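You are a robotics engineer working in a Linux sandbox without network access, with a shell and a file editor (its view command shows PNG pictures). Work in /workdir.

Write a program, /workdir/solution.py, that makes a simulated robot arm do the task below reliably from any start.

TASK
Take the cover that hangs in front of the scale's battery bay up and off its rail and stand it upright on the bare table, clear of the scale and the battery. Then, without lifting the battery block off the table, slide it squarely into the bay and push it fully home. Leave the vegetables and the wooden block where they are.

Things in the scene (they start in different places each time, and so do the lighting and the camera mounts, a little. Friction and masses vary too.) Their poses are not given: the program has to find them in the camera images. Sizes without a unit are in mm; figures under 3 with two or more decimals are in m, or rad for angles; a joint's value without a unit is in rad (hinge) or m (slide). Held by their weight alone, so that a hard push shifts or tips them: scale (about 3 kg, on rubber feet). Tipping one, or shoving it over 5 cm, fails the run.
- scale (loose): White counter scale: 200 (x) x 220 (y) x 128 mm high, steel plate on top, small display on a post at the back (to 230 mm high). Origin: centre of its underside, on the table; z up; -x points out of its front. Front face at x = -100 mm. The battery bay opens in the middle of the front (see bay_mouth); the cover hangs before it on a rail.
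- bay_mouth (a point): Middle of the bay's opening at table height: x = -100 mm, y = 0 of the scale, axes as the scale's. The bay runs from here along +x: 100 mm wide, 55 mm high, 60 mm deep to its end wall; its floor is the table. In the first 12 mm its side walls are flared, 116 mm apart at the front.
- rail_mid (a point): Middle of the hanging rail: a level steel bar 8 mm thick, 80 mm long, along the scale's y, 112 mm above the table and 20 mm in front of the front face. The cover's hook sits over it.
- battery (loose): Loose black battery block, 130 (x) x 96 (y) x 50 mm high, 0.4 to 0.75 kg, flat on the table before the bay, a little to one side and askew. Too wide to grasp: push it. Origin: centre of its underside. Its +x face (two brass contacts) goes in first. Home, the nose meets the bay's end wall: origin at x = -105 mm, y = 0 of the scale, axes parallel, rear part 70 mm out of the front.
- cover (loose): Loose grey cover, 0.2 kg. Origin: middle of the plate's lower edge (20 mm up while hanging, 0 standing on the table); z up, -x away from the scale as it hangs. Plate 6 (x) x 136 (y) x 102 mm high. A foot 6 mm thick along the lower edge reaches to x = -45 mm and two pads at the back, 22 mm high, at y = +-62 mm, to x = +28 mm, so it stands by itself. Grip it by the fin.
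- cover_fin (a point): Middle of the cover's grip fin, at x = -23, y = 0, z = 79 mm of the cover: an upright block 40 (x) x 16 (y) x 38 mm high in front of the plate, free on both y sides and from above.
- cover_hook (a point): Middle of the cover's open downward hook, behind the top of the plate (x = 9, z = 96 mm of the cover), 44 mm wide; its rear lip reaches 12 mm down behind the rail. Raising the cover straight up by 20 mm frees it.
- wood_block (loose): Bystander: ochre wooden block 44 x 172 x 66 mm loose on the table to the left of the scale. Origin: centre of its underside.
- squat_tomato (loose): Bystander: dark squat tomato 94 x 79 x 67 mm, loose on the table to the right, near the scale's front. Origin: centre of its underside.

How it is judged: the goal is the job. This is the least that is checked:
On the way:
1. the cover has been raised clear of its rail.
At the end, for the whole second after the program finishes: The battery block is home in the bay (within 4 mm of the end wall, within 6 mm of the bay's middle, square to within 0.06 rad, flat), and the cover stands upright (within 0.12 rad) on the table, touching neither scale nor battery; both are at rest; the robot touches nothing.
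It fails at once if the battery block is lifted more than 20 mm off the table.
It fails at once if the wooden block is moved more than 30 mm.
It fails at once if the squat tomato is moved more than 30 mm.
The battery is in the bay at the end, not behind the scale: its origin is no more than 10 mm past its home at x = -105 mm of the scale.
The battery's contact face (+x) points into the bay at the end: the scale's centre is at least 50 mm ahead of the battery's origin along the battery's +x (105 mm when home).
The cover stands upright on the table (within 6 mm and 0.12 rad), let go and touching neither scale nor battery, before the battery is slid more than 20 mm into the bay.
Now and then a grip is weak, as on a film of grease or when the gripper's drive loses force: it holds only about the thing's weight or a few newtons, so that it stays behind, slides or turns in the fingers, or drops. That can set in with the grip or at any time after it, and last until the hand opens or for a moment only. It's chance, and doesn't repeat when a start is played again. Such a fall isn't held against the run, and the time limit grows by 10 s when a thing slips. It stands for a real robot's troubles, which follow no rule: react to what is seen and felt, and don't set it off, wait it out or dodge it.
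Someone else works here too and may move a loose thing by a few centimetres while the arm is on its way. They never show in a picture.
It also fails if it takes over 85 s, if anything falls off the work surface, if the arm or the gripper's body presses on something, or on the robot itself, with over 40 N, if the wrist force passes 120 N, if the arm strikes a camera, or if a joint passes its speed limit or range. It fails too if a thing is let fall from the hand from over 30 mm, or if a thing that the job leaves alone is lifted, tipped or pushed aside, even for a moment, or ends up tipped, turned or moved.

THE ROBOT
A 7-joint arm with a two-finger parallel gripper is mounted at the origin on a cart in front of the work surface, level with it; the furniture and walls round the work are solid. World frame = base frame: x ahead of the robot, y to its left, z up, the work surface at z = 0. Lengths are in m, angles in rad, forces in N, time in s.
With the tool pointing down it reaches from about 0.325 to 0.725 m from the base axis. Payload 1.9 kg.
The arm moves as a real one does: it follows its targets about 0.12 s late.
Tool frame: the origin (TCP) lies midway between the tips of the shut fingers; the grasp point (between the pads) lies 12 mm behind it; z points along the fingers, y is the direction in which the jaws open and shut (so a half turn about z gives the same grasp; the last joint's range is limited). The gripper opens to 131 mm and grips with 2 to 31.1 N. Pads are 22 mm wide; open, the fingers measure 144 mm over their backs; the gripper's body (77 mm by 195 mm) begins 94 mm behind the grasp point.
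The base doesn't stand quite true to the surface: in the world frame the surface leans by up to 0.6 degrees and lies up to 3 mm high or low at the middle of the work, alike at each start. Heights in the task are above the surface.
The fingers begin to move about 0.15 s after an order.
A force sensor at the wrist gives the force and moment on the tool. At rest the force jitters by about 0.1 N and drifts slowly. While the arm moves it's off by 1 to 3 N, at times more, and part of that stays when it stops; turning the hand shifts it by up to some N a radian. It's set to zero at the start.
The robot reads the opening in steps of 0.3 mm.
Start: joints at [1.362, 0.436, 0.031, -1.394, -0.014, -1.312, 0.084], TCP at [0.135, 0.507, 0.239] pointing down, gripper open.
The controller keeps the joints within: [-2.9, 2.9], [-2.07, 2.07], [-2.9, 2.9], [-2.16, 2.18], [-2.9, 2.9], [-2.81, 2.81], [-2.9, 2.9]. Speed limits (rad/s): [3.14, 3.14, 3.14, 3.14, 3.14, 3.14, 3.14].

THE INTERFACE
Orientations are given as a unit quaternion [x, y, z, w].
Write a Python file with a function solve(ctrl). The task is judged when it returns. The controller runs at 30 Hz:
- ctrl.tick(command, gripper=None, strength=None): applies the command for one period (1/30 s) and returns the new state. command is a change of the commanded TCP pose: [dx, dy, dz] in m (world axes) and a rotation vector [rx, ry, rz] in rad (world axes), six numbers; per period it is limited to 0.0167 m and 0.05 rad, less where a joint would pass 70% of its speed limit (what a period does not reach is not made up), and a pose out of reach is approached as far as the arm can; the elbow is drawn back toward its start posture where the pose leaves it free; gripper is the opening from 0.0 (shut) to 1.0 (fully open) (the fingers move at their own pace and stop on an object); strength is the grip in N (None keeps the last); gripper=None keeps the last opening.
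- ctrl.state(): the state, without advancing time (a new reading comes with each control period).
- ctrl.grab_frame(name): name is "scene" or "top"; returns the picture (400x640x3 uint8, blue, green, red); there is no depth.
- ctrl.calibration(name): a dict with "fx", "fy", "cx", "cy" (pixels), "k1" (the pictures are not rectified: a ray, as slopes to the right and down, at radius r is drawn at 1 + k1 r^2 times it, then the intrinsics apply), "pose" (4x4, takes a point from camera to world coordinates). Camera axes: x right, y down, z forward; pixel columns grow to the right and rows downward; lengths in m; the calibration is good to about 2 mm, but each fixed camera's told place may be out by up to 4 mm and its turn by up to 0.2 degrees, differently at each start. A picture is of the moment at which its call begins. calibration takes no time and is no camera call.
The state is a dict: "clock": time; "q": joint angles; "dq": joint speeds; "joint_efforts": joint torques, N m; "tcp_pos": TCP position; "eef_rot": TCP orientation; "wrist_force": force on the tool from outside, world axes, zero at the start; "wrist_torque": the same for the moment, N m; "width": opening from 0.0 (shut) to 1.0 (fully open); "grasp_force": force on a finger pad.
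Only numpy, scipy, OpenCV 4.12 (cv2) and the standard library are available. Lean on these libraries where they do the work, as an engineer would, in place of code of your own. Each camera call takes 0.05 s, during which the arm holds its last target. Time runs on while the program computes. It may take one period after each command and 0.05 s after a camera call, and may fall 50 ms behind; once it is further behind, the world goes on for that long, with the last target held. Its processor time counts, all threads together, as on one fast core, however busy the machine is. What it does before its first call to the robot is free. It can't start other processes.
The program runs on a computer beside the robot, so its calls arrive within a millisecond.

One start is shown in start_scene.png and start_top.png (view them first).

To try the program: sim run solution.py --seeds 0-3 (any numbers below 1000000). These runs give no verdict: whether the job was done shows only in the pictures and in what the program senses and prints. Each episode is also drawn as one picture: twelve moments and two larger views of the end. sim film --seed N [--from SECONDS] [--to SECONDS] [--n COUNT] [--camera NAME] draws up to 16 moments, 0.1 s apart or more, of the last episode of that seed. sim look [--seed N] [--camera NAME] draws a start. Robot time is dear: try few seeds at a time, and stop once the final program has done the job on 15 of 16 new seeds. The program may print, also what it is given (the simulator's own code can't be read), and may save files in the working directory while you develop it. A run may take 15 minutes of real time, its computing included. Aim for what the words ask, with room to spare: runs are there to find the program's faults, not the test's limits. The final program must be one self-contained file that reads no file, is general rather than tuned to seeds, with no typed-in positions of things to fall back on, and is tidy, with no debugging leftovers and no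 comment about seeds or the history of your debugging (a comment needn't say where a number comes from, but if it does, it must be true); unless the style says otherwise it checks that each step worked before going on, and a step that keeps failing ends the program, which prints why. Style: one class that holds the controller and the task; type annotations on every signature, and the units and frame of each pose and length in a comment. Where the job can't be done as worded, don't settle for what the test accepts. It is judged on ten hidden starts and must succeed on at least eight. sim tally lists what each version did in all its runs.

View /workdir/start_scene.png

View /workdir/start_top.png

```bash
cd /workdir; ls -la; sim --help; sim run --help; sim look --help; sim film --help; nproc; python3 -c "import scipy,cv2,numpy;print(scipy.__version__,cv2.__version__,numpy.__version__)"; pip list 2>/dev/null
```

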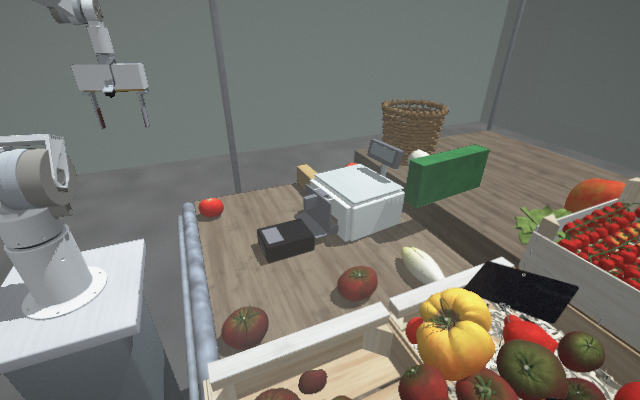

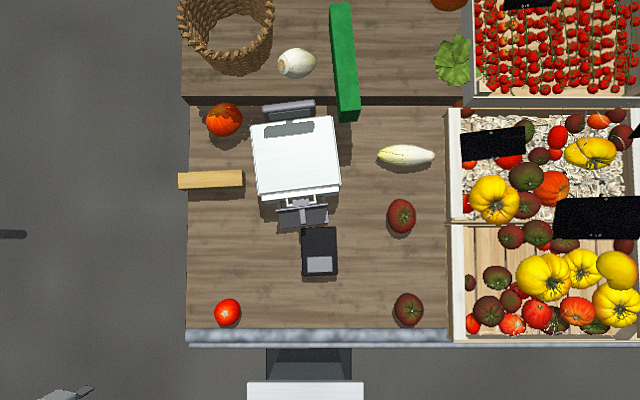

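```text
total 832
drwxr-xr-x  3 agent agent   4096 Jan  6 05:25 .
drwxr-xr-x 23 root  root    4096 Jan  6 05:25 ..
drwxr-xr-x  2 agent agent   4096 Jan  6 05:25 pics
-rw-r--r--  1 agent agent 363943 Jan  1  1970 start_scene.png
-rw-r--r--  1 agent agent 474607 Jan  1  1970 start_top.png
usage: sim [-h] {run,look,film,tally} ...

positional arguments:
  {run,look,film,tally}

options:
  -h, --help            show this help message and exit
usage: sim run [-h] [--seeds SEEDS] [--film] program

positional arguments:
  program

options:
  -h, --help     show this help message and exit
  --seeds SEEDS
  --film
usage: sim look [-h] [--seed SEED] [--camera CAMERA]

options:
  -h, --help       show this help message and exit
  --seed SEED
  --camera CAMERA
usage: sim film [-h] [--seed SEED] [--from START] [--to STOP] [--n N]
                [--camera CAMERA]

options:
  -h, --help       show this help message and exit
  --seed SEED
  --from START
  --to STOP
  --n N
  --camera CAMERA
4
1.16.1 4.12.0 2.3.5
```

```bash
cd /workdir; mkdir -p data; cat > grab.py <<'E'
import numpy as np, cv2, pickle, os, time
def solve(ctrl):
    d={}
    for n in ("scene","top"):
        d[n]=ctrl.grab_frame(n); d[n+"_cal"]=ctrl.calibration(n)
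    d["top2"]=ctrl.grab_frame("top")
    d["state"]=ctrl.state()
    k=len(os.listdir("/workdir/data"))
    pickle.dump(d,open(f"/workdir/data/s{k}.pkl","wb"))
    print(k,d["scene_cal"],d["top_cal"],d["state"])
E
sim run grab.py --seeds 0-0; ls pics data; sim look --seed 1 --camera top; ls pics; sim tally
```

```text
seed 0: ran (1.45 s)
  peaks (forces smoothed over 0.04 s; joint_speed as a share of its limit): {'wrist_N': 0.06, 'joint_speed': 0.0}
  printed:
    0 {'fx': 309.6221705019617, 'fy': 309.6221705019617, 'cx': 324.2756095160567, 'cy': 200.3869521980764, 'k1': -0.018364692421241984, 'pose': array([[ 0.90477461, -0.23677419,  0.3540069 ,  0.33043793],
           [-0.42444876, -0.43296499,  0.79522611, -0.68998241],
           [-0.03501642, -0.86975819, -0.49223424,  0.50599084],
           [ 0.        ,  0.        ,  0.        ,  1.        ]])} {'fx': 507.58774790968846, 'fy': 507.58774790968846, 'cx': 316.25885931290634, 'cy': 199.26583045268214, 'k1': -0.011531102720966377, 'pose': array([[ 4.11312236e-03, -9.97534378e-01,  7.00588816e-02,
             5.60072737e-01],
           [-9.99991031e-01, -4.17377150e-03, -7.19324768e-04,
             6.10753788e-03],
           [ 1.00996095e-03, -7.00552946e-02, -9.97542598e-01,
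             1.40523736e+00],
           [ 0.00000000e+00,  0.00000000e+00,  0.00000000e+00,
             1.00000000e+00]])} {'clock': 0.15, 'q': array([ 1.3618426 ,  0.43570488,  0.03289401, -1.39372683, -0.01178393,
           -1.31244439,  0.08372218]), 'dq': array([-1.69139326e-03,  2.12076686e-04,  5.90053261e-04, -9.64201892e-05,
            1.58735701e-03,  1.56553499e-03, -4.78741288e-04]), 'joint_efforts': array([-1.85611680e-01, -2.59273229e+01, -1.78349690e+00,  9.86855779e+00,
           -7.07454248e-01, -7.69515027e-03, -1.17631269e-01]), 'tcp_pos': array([0.13400846, 0.5076169 , 0.23833767]), 'eef_rot': array([ 0.79275645,  0.60953725, -0.00085728, -0.00090194]), 'wrist_force': array([ 0.00829801,  0.04624741, -0.04982876]), 'wrist_torque': array([ 0.00067046, -0.00688043, -0.00205869]), 'grasp_force': 0.0, 'width': 1.0008230452674898}
1 run
data:
s0.pkl

pics:
picture: /workdir/pics/look_1.png
look_1.png
version 1, grab.py: 1 runs, on seeds 0; peak wrist force 0 N, highest fall 0 mm, largest shift of a thing to be left alone 0 mm
The program as it stands hasn't run.
```

```bash
cd /workdir; sed -i 's/print(k,.*/print(k)/' grab.py; for s in 1 2 3 4 5 6 7 8 9 10 11; do sim run grab.py --seeds $s | tail -2|head -1; done; ls data; cat > mont.py <<'E'
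import pickle,cv2,numpy as np
D=[pickle.load(open(f"data/s{k}.pkl","rb")) for k in range(12)]
for n,sl in (("top",np.s_[70:360,160:470]),("scene",np.s_[110:360,170:480])):
    ims=[cv2.resize(d[n][sl],None,fx=1.5,fy=1.5,interpolation=cv2.INTER_CUBIC) for d in D]
    cv2.imwrite(f"m_{n}.png",np.vstack([np.hstack(ims[i*4:i*4+4]) for i in range(3)]))
d=D[0]
cv2.imwrite("z_top.png",cv2.resize(d["top"][90:310,210:400],None,fx=5,fy=5,interpolation=cv2.INTER_NEAREST))
cv2.imwrite("z_scene.png",cv2.resize(d["scene"][120:290,230:440],None,fx=6,fy=6,interpolation=cv2.INTER_NEAREST))
for d in D: print(d["top_cal"]["pose"][:3,3],d["scene_cal"]["pose"][:3,3],d["top_cal"]["fx"], np.std(d["top"].astype(float)-d["top2"]))
E
python3 mont.py
```

View /workdir/m_top.png

View /workdir/m_scene.png

View /workdir/z_top.png

View /workdir/z_scene.png

```text
    1
    2
    3
    4
    5
    6
    7
    8
    9
    10
    11
s0.pkl
s1.pkl
s10.pkl
s11.pkl
s2.pkl
s3.pkl
s4.pkl
s5.pkl
s6.pkl
s7.pkl
s8.pkl
s9.pkl
[0.56007274 0.00610754 1.40523736] [ 0.33043793 -0.68998241  0.50599084] 507.58774790968846 3.898081239848137
[ 0.56229758 -0.00533587  1.40231393] [ 0.3457826  -0.67218513  0.51045723] 507.58774790968846 3.9569709927267964
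[ 0.54704508 -0.01192377  1.42907526] [ 0.32650466 -0.6919017   0.51659862] 507.58774790968846 3.8938892868019535
[ 0.56248759 -0.0124709   1.42428112] [ 0.3354419  -0.68068028  0.52064971] 507.58774790968846 3.9402808363734576
[ 0.56405577 -0.00683689  1.39976952] [ 0.34222718 -0.66927164  0.53035607] 507.58774790968846 3.966404834280128
[ 0.53809973 -0.00631189  1.42941408] [ 0.33640415 -0.66358844  0.5080584 ] 507.58774790968846 4.033703826969135
[ 0.54675922 -0.02553437  1.42879308] [ 0.34791265 -0.66381307  0.5314949 ] 507.58774790968846 4.037464310235066
[0.56408778 0.00464956 1.39850919] [ 0.31702793 -0.68496401  0.50432125] 507.58774790968846 4.177646885591223
[5.36929011e-01 1.10313293e-03 1.41932220e+00] [ 0.3146003  -0.67173339  0.52763406] 507.58774790968846 3.9944726532192734
[ 0.53440052 -0.01221512  1.42541501] [ 0.32821222 -0.65889359  0.50755502] 507.58774790968846 4.0072090255528705
[ 0.55058572 -0.00884439  1.43237054] [ 0.31729574 -0.67064054  0.50553082] 507.58774790968846 3.847619320227588
[ 0.53985304 -0.00772712  1.39961647] [ 0.31829876 -0.66679618  0.52855597] 507.58774790968846 3.9874341598065692
```

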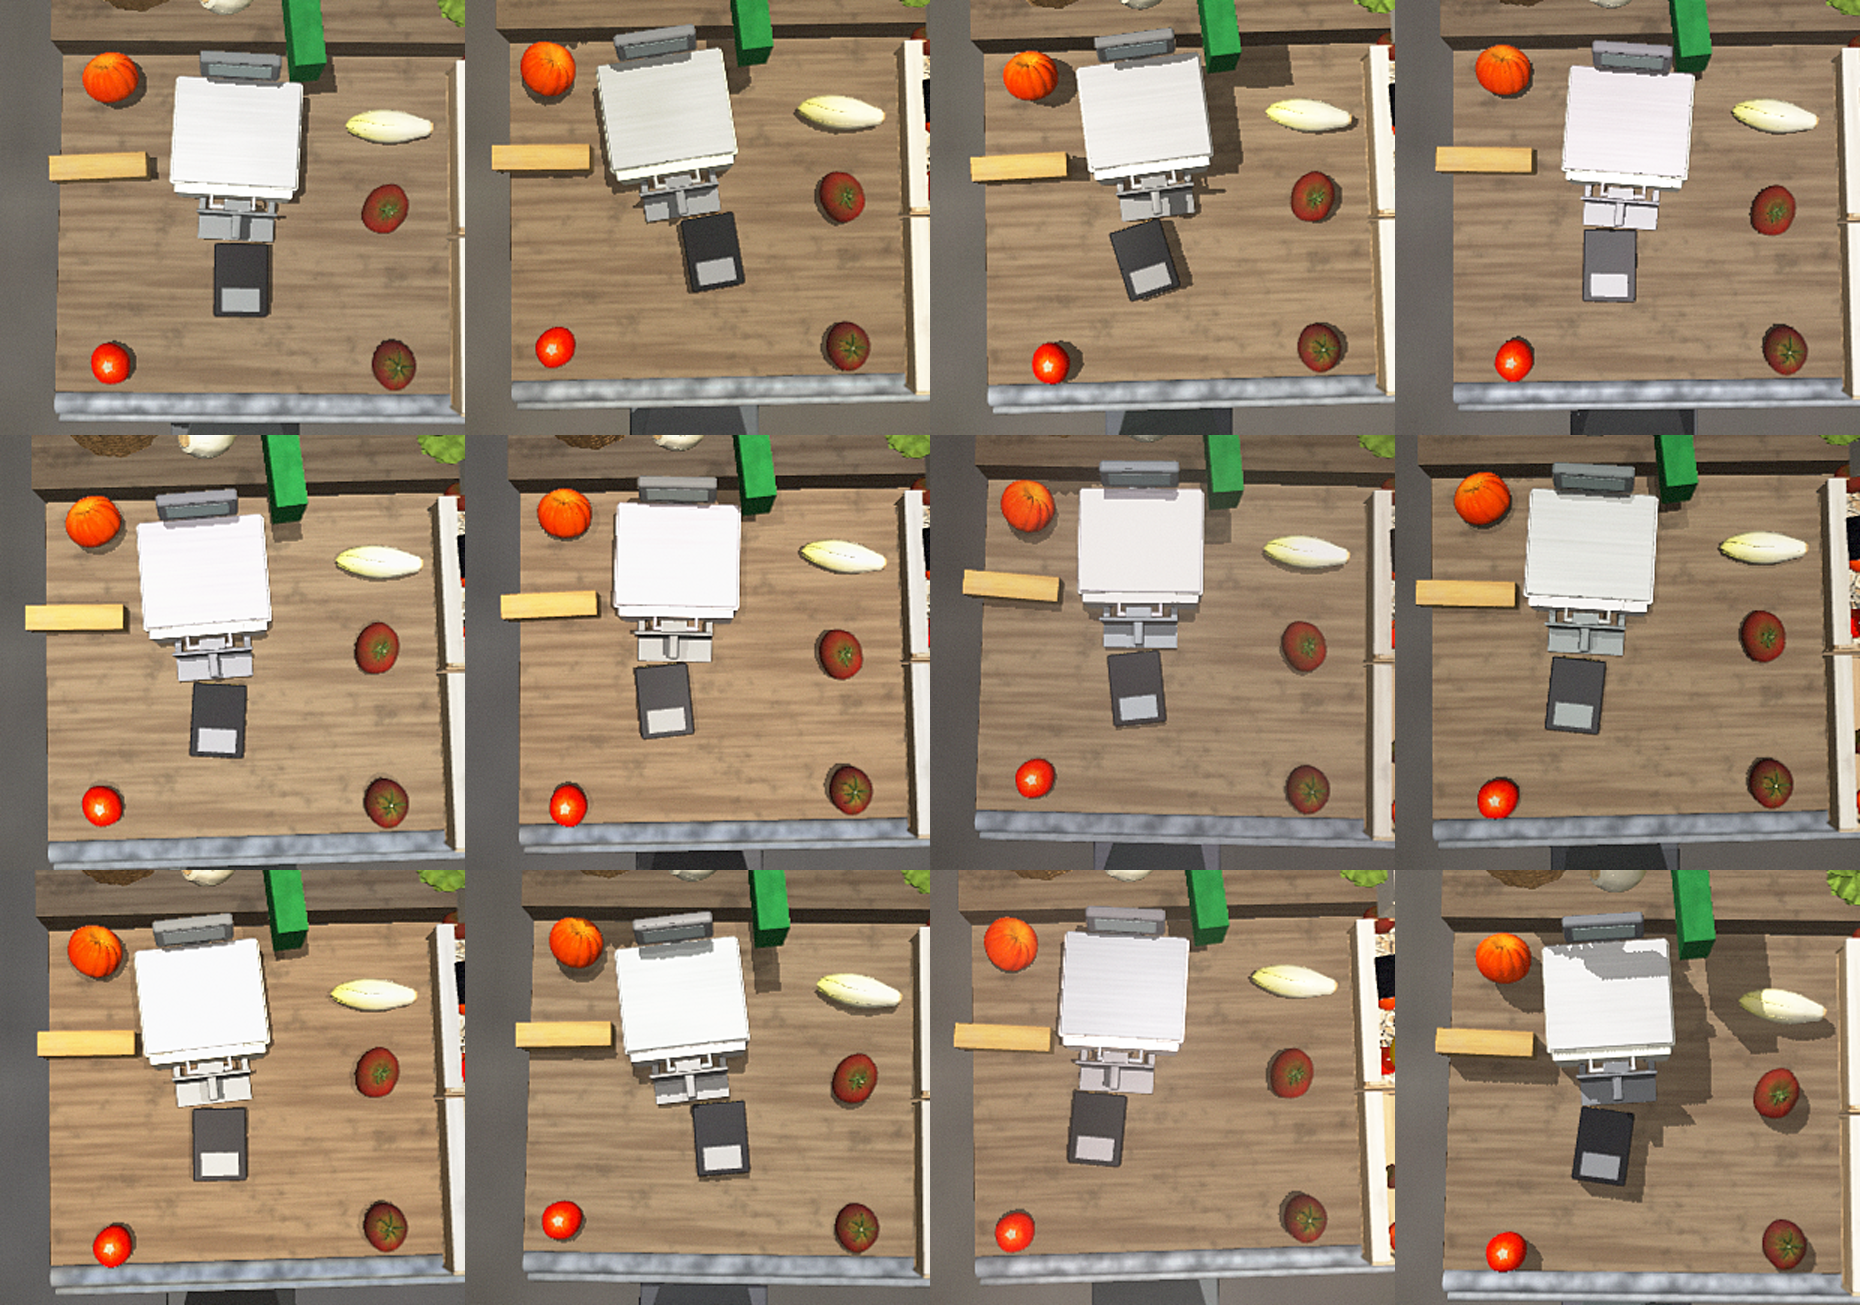

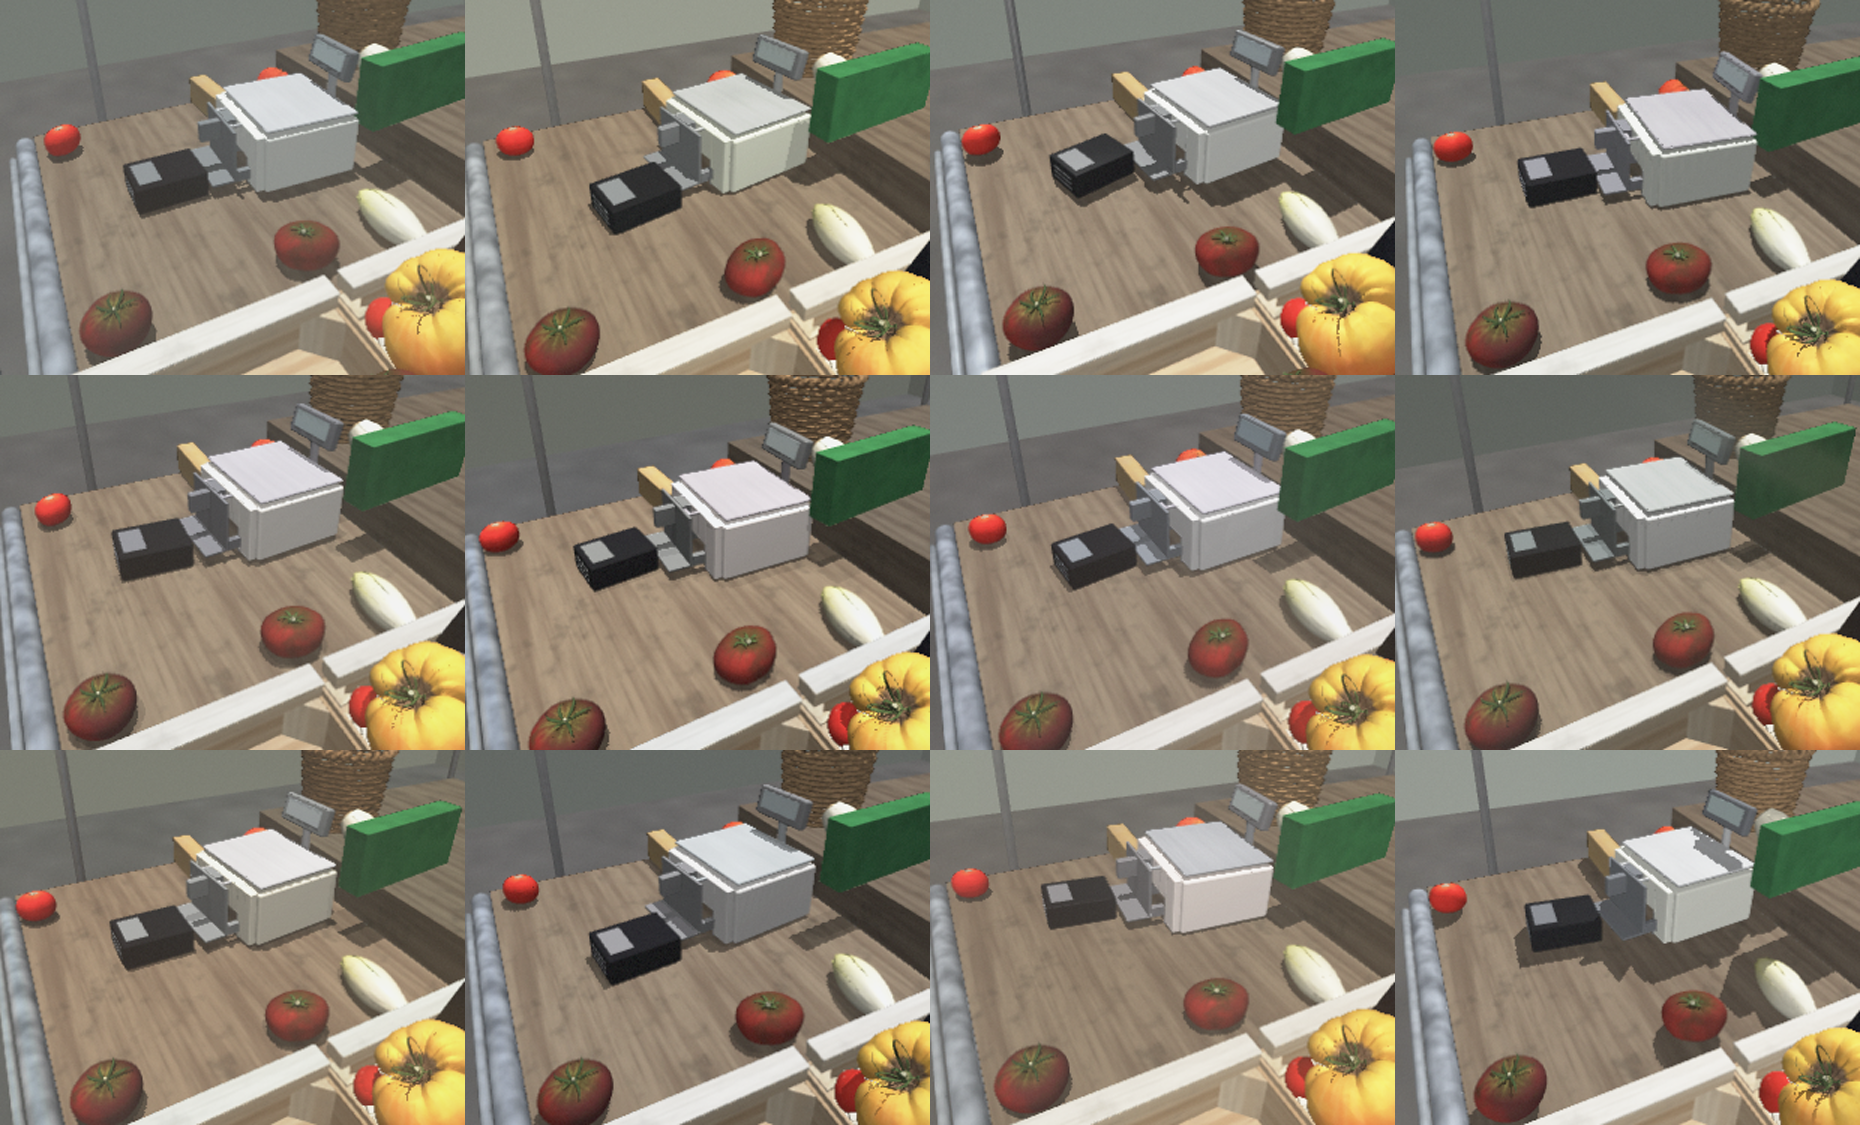

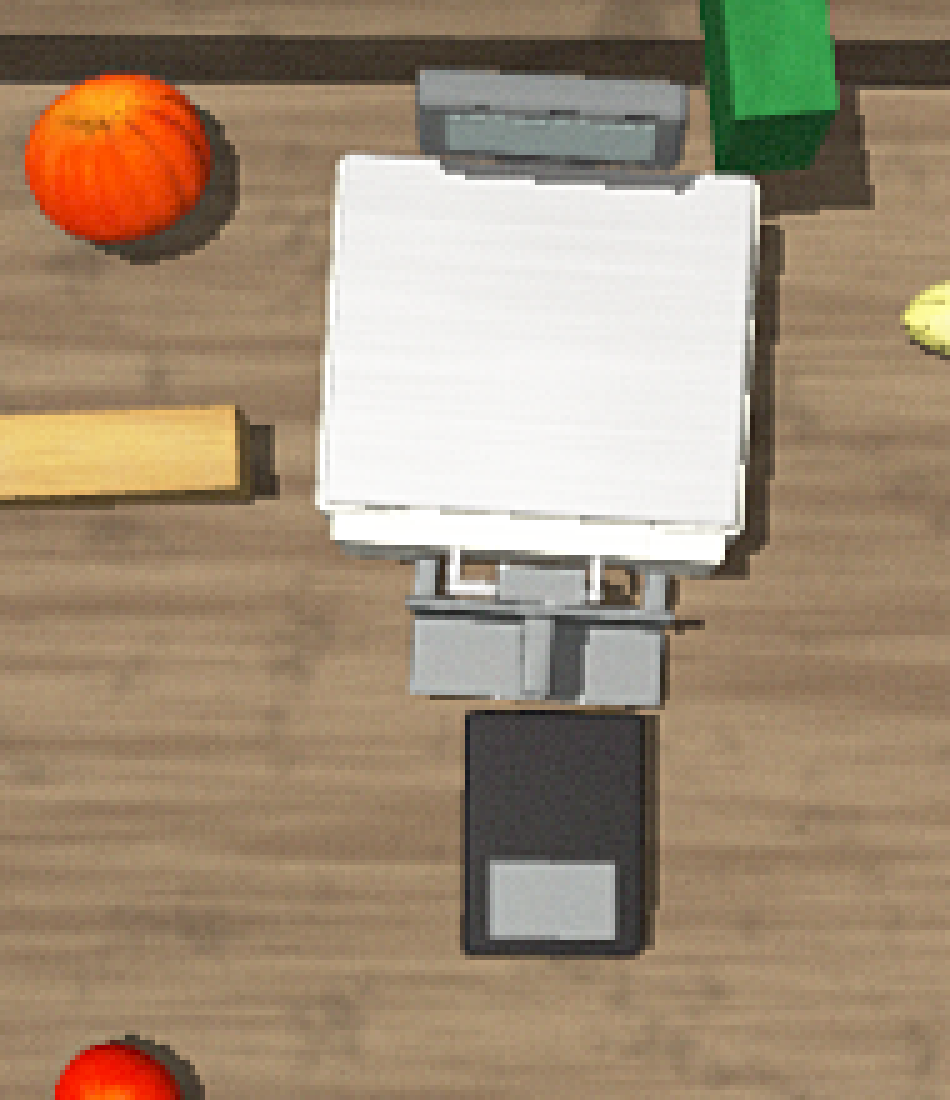

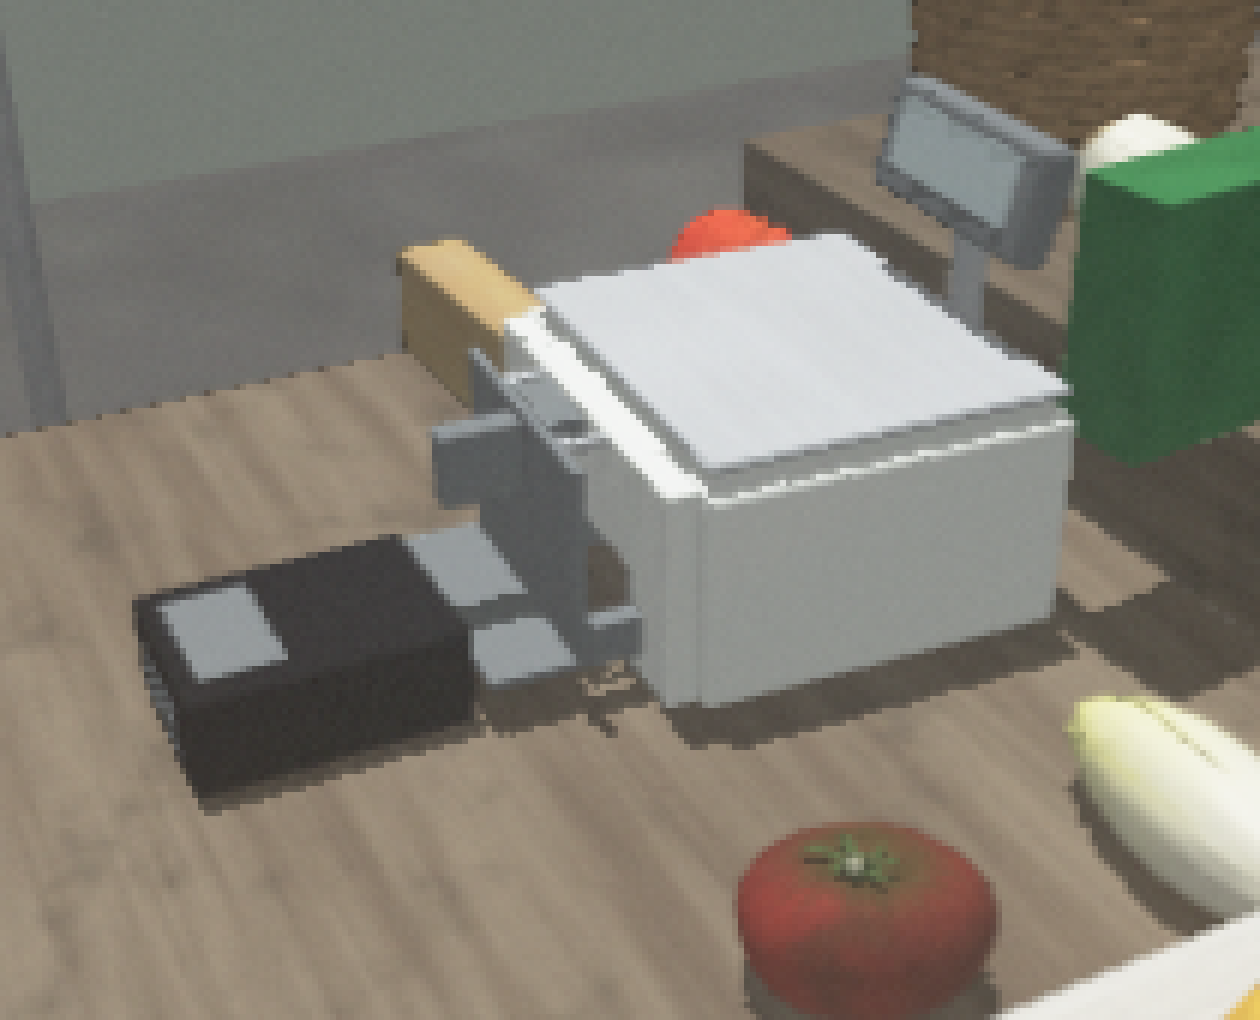

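```bash
cd /workdir; cat > rect.py <<'E'
import pickle,cv2,numpy as np
D=[pickle.load(open(f"data/s{k}.pkl","rb")) for k in range(12)]
def proj(c,P):
    T=c["pose"]; q=(P-T[:3,3])@T[:3,:3]; s=q[...,:2]/q[...,2:]
    s=s*(1+c["k1"]*(s**2).sum(-1,keepdims=True))
    return s*[c["fx"],c["fy"]]+[c["cx"],c["cy"]]
def rect(d,cam,z,xs,ys,pose=(0,0,0)):
    X,Y=np.meshgrid(xs,ys,indexing="ij"); c,s=np.cos(pose[2]),np.sin(pose[2])
    P=np.stack([pose[0]+c*X-s*Y,pose[1]+s*X+c*Y,X*0+z],-1)
    uv=proj(d[cam+"_cal"],P).astype(np.float32)
    return cv2.remap(d[cam],uv[...,0],uv[...,1],cv2.INTER_LINEAR)
if __name__=="__main__":
    xs=np.arange(1.0,0.2,-0.001); ys=np.arange(0.45,-0.45,-0.001)
    im=rect(D[0],"top",0,xs,ys)
    for i in range(0,800,100): cv2.line(im,(0,i),(900,i),(255,255,0),1); cv2.putText(im,f"{1-i/1000:.1f}",(0,i+12),0,.5,(255,255,255))
    for j in range(50,900,100): cv2.line(im,(j,0),(j,800),(255,255,0),1); cv2.putText(im,f"{.45-j/1000:.1f}",(j,790),0,.5,(255,255,255))
    cv2.imwrite("r.png",im)
    out=[]
    for k in (0,8,10,11):
        f=cv2.GaussianBlur(D[k]["top"].astype(np.float32),(0,0),0.7)+8
        ch=np.log(f[...,2]/f[...,0])
        f2=cv2.GaussianBlur(D[k]["scene"].astype(np.float32),(0,0),0.7)+8
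        ch2=np.log(f2[...,2]/f2[...,0])
        out.append(np.vstack([ch[70:360,160:470],ch2[110:360,170:480]]))
    cv2.imwrite("c.png",cv2.resize(np.clip(np.hstack(out)*300+80,0,255).astype(np.uint8),None,fx=1.5,fy=1.5))
    cv2.imwrite("g.png",cv2.resize(D[0]["scene"][0:160,40:200],None,fx=6,fy=6,interpolation=cv2.INTER_CUBIC))
E
python3 rect.py
```

View /workdir/r.png

View /workdir/c.png

View /workdir/g.png

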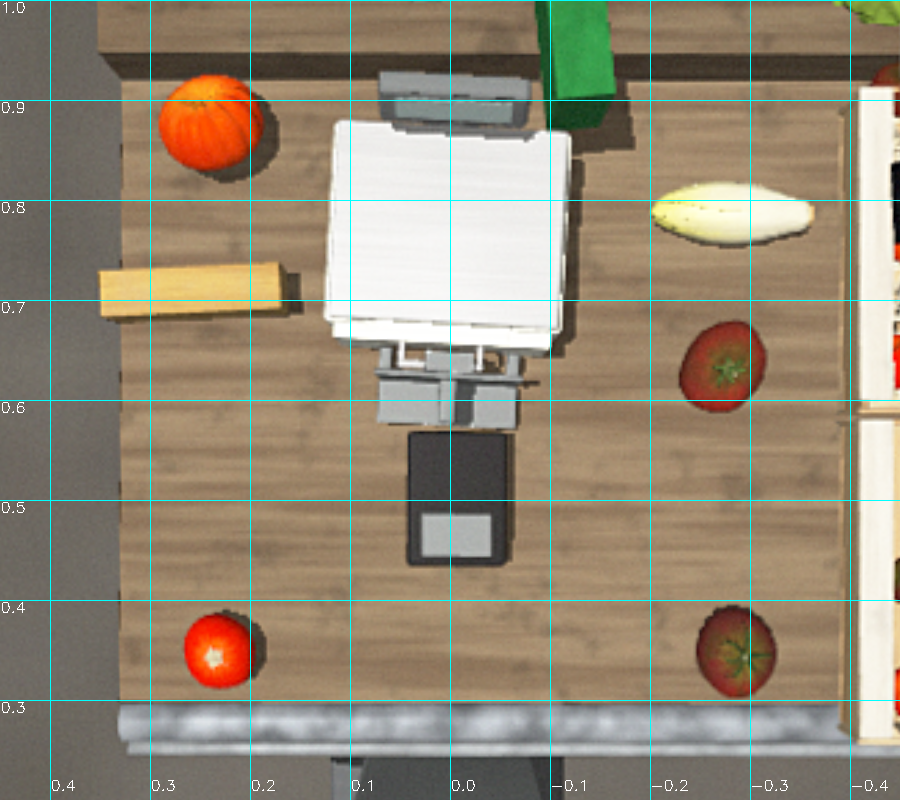

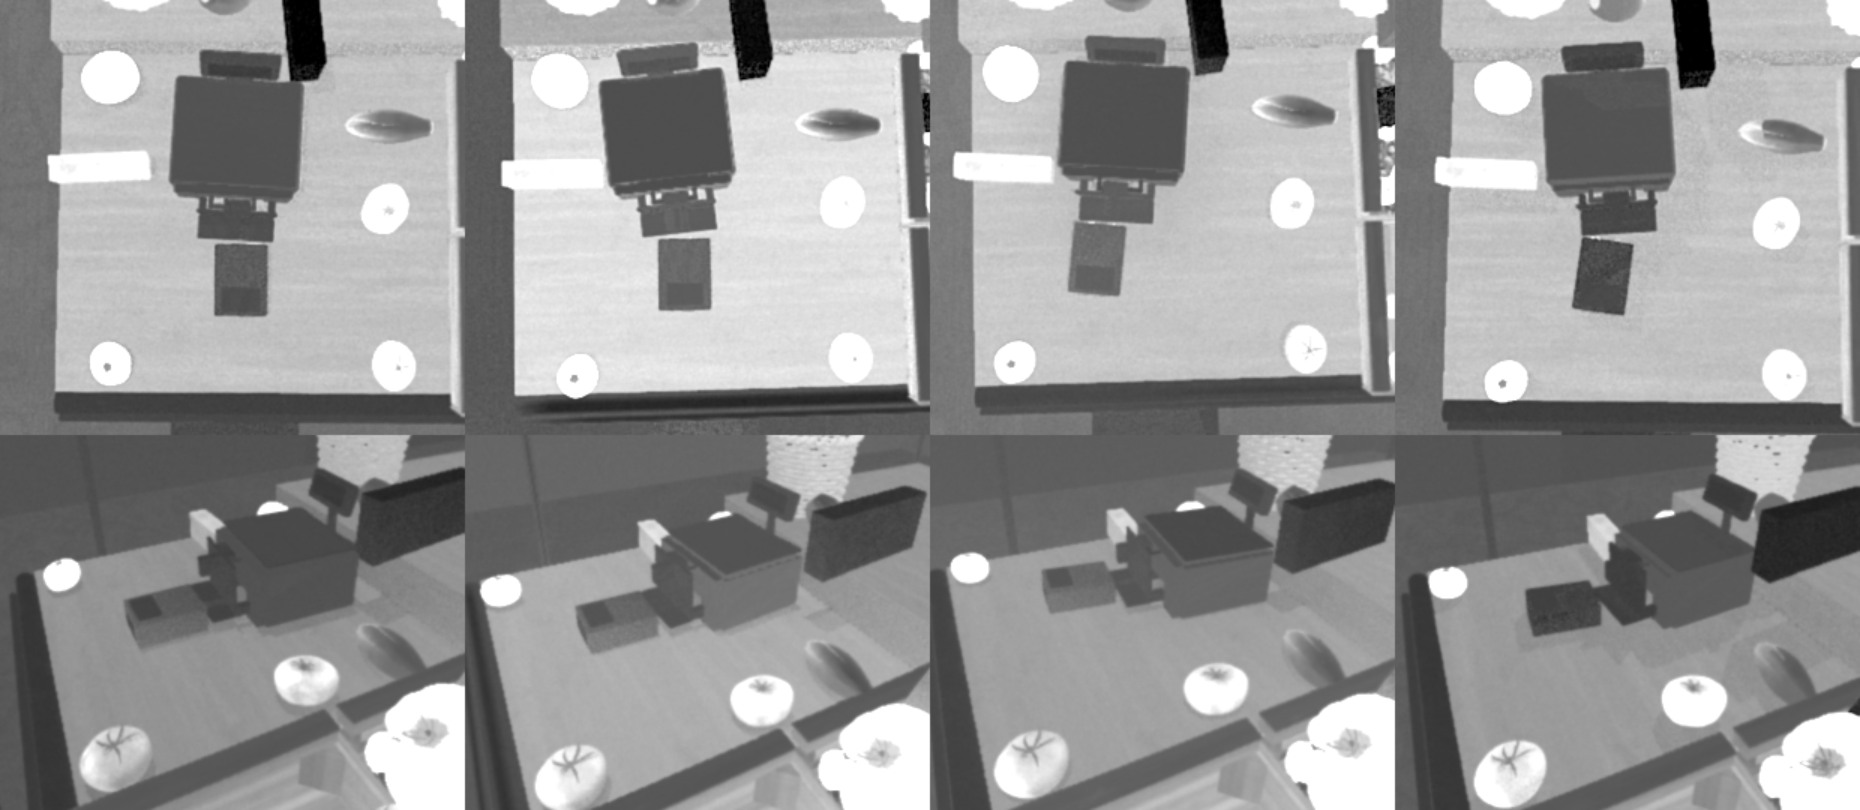

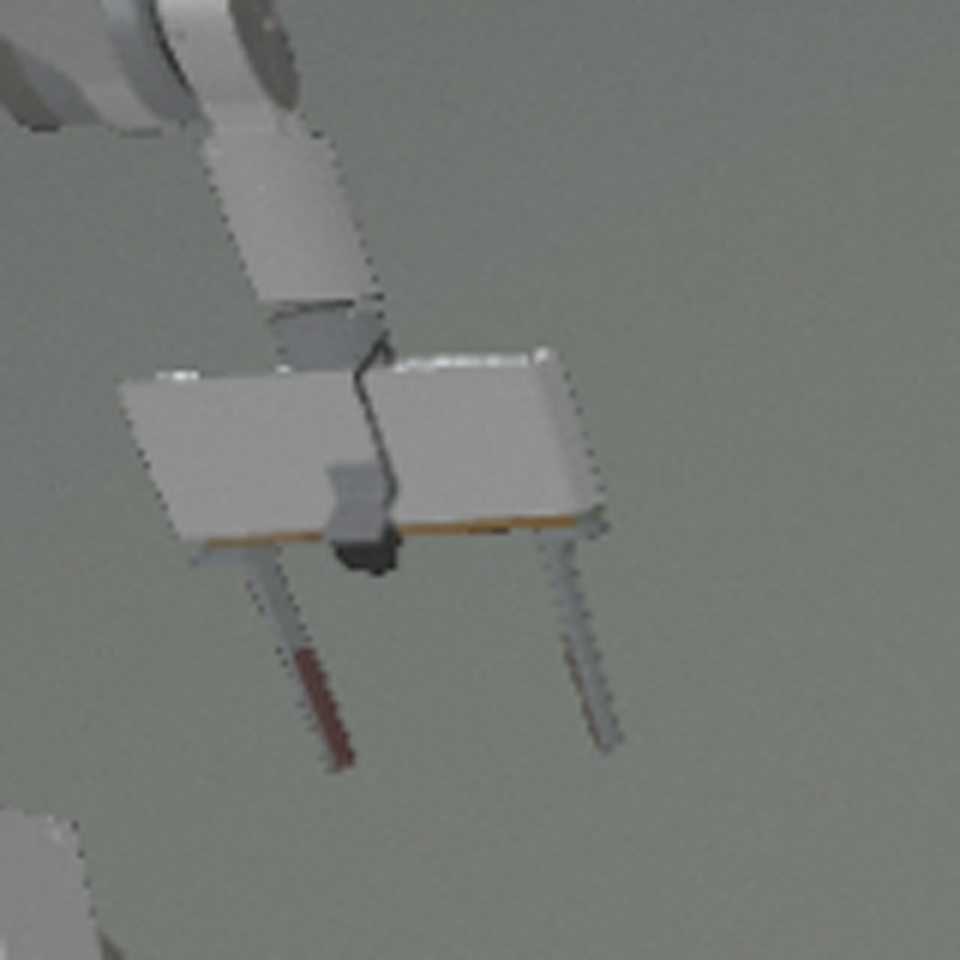

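```bash
cd /workdir; cat > vis0.py <<'E'
import pickle,cv2,numpy as np,time,itertools
from scipy.optimize import least_squares
from scipy.ndimage import map_coordinates
from scipy.spatial.transform import Rotation as R
from rect import D,proj,rect
def boxes(*rows):
    return np.array([list(itertools.product(r[0:2],r[2:4],r[4:6])) for r in rows])/1000
SCALE=boxes((-100,-80,-100,100,0,118),(-84,100,-110,110,0,118),(-80,96,-106,106,118,128))
BAT=boxes((-65,65,-48,48,0,50))
COVER=boxes((-3,3,-68,68,0,102),(-45,3,-68,68,0,6),(3,28,57,67,0,22),(3,28,-67,-57,0,22),(-43,-3,-8,8,60,98),(3,21,-22,22,90,102))
def P(x,y,z,yaw):
    T=np.eye(4);T[:3,:3]=R.from_euler("z",yaw).as_matrix();T[:3,3]=x,y,z;return T
def ap(T,p): return p@T[:3,:3].T+T[:3,3]
def chroma(im):
    f=im.astype(np.float32)+8
    return cv2.GaussianBlur(np.log(f[...,2]/f[...,0]),(0,0),0.6)
def outline(c,model,T,others):
    mask=np.zeros((400,640),np.uint8); pts=[];nor=[]
    for b in list(ap(T,model))+list(others):
        cv2.fillConvexPoly(mask,cv2.convexHull((proj(c,b)*16).astype(np.int32)),1,shift=4)
    for b in model:
        uv=proj(c,ap(T,b)); h=cv2.convexHull(uv.astype(np.float32),returnPoints=False)[:,0]
        for i,j in zip(h,np.roll(h,-1)):
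            e=uv[j]-uv[i];L=np.linalg.norm(e);n=int(L/2)
            if n<1: continue
            pts.append(b[i]+(b[j]-b[i])*((np.arange(n)+.5)/n)[:,None]); nor.append(np.tile([e[1]/L,-e[0]/L],(n,1)))
    pts=np.vstack(pts);nor=np.vstack(nor)
    o=np.round(proj(c,ap(T,pts))+2*nor).astype(int)
    k=mask[o[:,1],o[:,0]]==0
    return pts[k],nor[k]
def measure(W,uv,n,r):
    s=np.arange(-r-1.5,r+1.51,.5)
    q=uv[:,None]+s[None,:,None]*n[:,None]
    p=map_coordinates(W,[q[...,1],q[...,0]],order=1)
    g=p[:,4:]-p[:,:-4]; k=np.clip(g[:,1:-1].argmax(1)+1,1,g.shape[1]-2); i=np.arange(len(k))
    a,b,c=g[i,k-1],g[i,k],g[i,k+1]
    off=s[2:-2][k]+.5*np.clip(.5*(a-c)/np.minimum(a-2*b+c,-1e-6),-1,1)
    return uv+off[:,None]*n,b
def fit(c,W,model,p,z,others):
    for r in (6,4,2,2):
        T=P(p[0],p[1],z,p[2]);pts,n=outline(c,model,T,others)
        tg,w=measure(W,proj(c,ap(T,pts)),n,r);k=w>.35
        f=lambda p:((proj(c,ap(P(p[0],p[1],z,p[2]),pts[k]))-tg[k])*n[k]).sum(1)
        s=least_squares(f,p,loss="cauchy",f_scale=r/3);p=s.x
    return p,np.std(s.fun),k.mean()
res=[]
for d in D:
    c=d["top_cal"];ch=chroma(d["top"]); g=d["top"].mean(2)
    W=np.clip((ch-.05)/.25,0,1)
    xs=np.arange(.35,.95,.002);ys=np.arange(-.25,.25,.002)
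    def blob(m):
        m=cv2.morphologyEx(m.astype(np.uint8),cv2.MORPH_OPEN,np.ones((7,7)))
        ct=max(cv2.findContours(m,0,1)[0],key=cv2.contourArea);(v,u),wh,a=cv2.minAreaRect(ct)
        return np.array([xs[0]+u*.002,ys[0]+v*.002,-np.radians((a+45)%90-45)])
    im=rect(d,"top",.128,xs,ys);s=blob((chroma(im)<.15)&(im.mean(2)>130)&(xs[:,None]>.63))
    im=rect(d,"top",.05,xs,ys);b=blob((chroma(im)<.2)&(xs[:,None]<s[0]-.18))
    Ts=P(*s[:2],0,s[2]);cv=np.r_[ap(Ts,np.array([-.129,0,0]))[:2],s[2]]
    for it in range(2):
        S,B,C=ap(P(*s[:2],0,s[2]),SCALE),ap(P(*b[:2],0,b[2]),BAT),ap(P(*cv[:2],.02,cv[2]),COVER)
        s,e1,k1=fit(c,W,SCALE,s,0,[*B,*C]);b,e2,k2=fit(c,W,BAT,b,0,[*S,*C]);cv,e3,k3=fit(c,W,COVER,cv,.02,[*S,*B])
    Ti=np.linalg.inv(P(*s[:2],0,s[2]))
    print(np.round(s,3),"bat",np.round(ap(Ti,np.r_[b[:2],0])[:2]*1000,1),round(b[2]-s[2],3),"cov",np.round(ap(Ti,np.r_[cv[:2],0])[:2]*1000,1),round(cv[2]-s[2],3),np.round([e1,k1,e2,k2,e3,k3],2))
    res.append((s,b,cv))
pickle.dump(res,open("res0.pkl","wb"))
def avg(i,z,xr,yr,st):
    xs=np.arange(xr[1],xr[0],-st);ys=np.arange(yr,-yr,-st)
    im=np.mean([rect(d,"top",z,xs,ys,r[i]) for d,r in zip(D,res)],0).astype(np.uint8)
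    for x in np.arange(-.2,.2,.01):
        u=int(round((xr[1]-x)/st));v=int(round((yr-x)/st));L=14 if round(x*100)%5==0 else 6
        cv2.line(im,(0,u),(L,u),(0,255,255));cv2.line(im,(v,0),(v,L),(0,255,255))
    return im
cv2.imwrite("a1.png",avg(0,.123,(-.2,.15),.15,.00033333))
cv2.imwrite("a2.png",np.hstack([avg(1,.05,(-.1,.1),.1,.00025),avg(2,.03,(-.1,.1),.1,.00025)]))
E
python3 vis0.py
```

View /workdir/a1.png

View /workdir/a2.png

```text
[ 0.749  0.003 -0.055] bat [-243.2  -22.3] 0.051 cov [-129.2   -7.8] 0.008 [0.68 0.78 0.34 0.98 0.44 0.87]
[0.758 0.039 0.134] bat [-242.7  -41.3] 0.011 cov [-128.4   -0.5] -0.008 [0.69 0.91 0.46 1.   0.37 0.93]
[0.772 0.023 0.101] bat [-248.1   34.5] 0.194 cov [-128.6   -0.2] 0.004 [0.72 0.92 0.3  1.   0.36 0.92]
[ 0.751 -0.004 -0.087] bat [-243.8   15.2] 0.061 cov [-129.4    3.3] -0.002 [0.64 0.74 0.32 1.   0.48 0.83]
[0.75  0.033 0.048] bat [-247.2   -4. ] -0.142 cov [-128.8   -4.4] 0.004 [0.68 0.8  0.27 1.   0.41 0.88]
[ 0.762  0.027 -0.038] bat [-243.6   19.9] 0.132 cov [-127.     4.2] 0.0 [0.76 0.91 0.43 0.97 0.68 0.93]
[0.777 0.028 0.013] bat [-248.4    7.2] 0.124 cov [-129.3    2.5] 0.004 [0.71 0.92 0.31 1.   0.46 0.85]
[ 0.764  0.035 -0.073] bat [-248.9   14.7] -0.048 cov [-129.3    2.8] 0.004 [0.7  0.86 0.22 1.   0.41 0.89]
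[0.755 0.038 0.084] bat [-247.9   -2.2] -0.106 cov [-128.2   -1.7] 0.005 [0.66 0.89 0.27 0.99 0.33 0.92]
[0.754 0.04  0.122] bat [-248.1  -40.2] -0.037 cov [-128.2    2.5] 0.001 [0.69 0.91 0.24 1.   0.38 0.86]
[ 0.765  0.04  -0.085] bat [-242.1   36.4] -0.026 cov [-128.9    8.2] 0.001 [0.7  0.84 0.54 0.98 0.26 0.83]
[0.765 0.033 0.073] bat [-248.4   26.6] -0.207 cov [-129.3   -6.5] 0.002 [0.72 0.87 0.22 1.   0.39 0.88]
```

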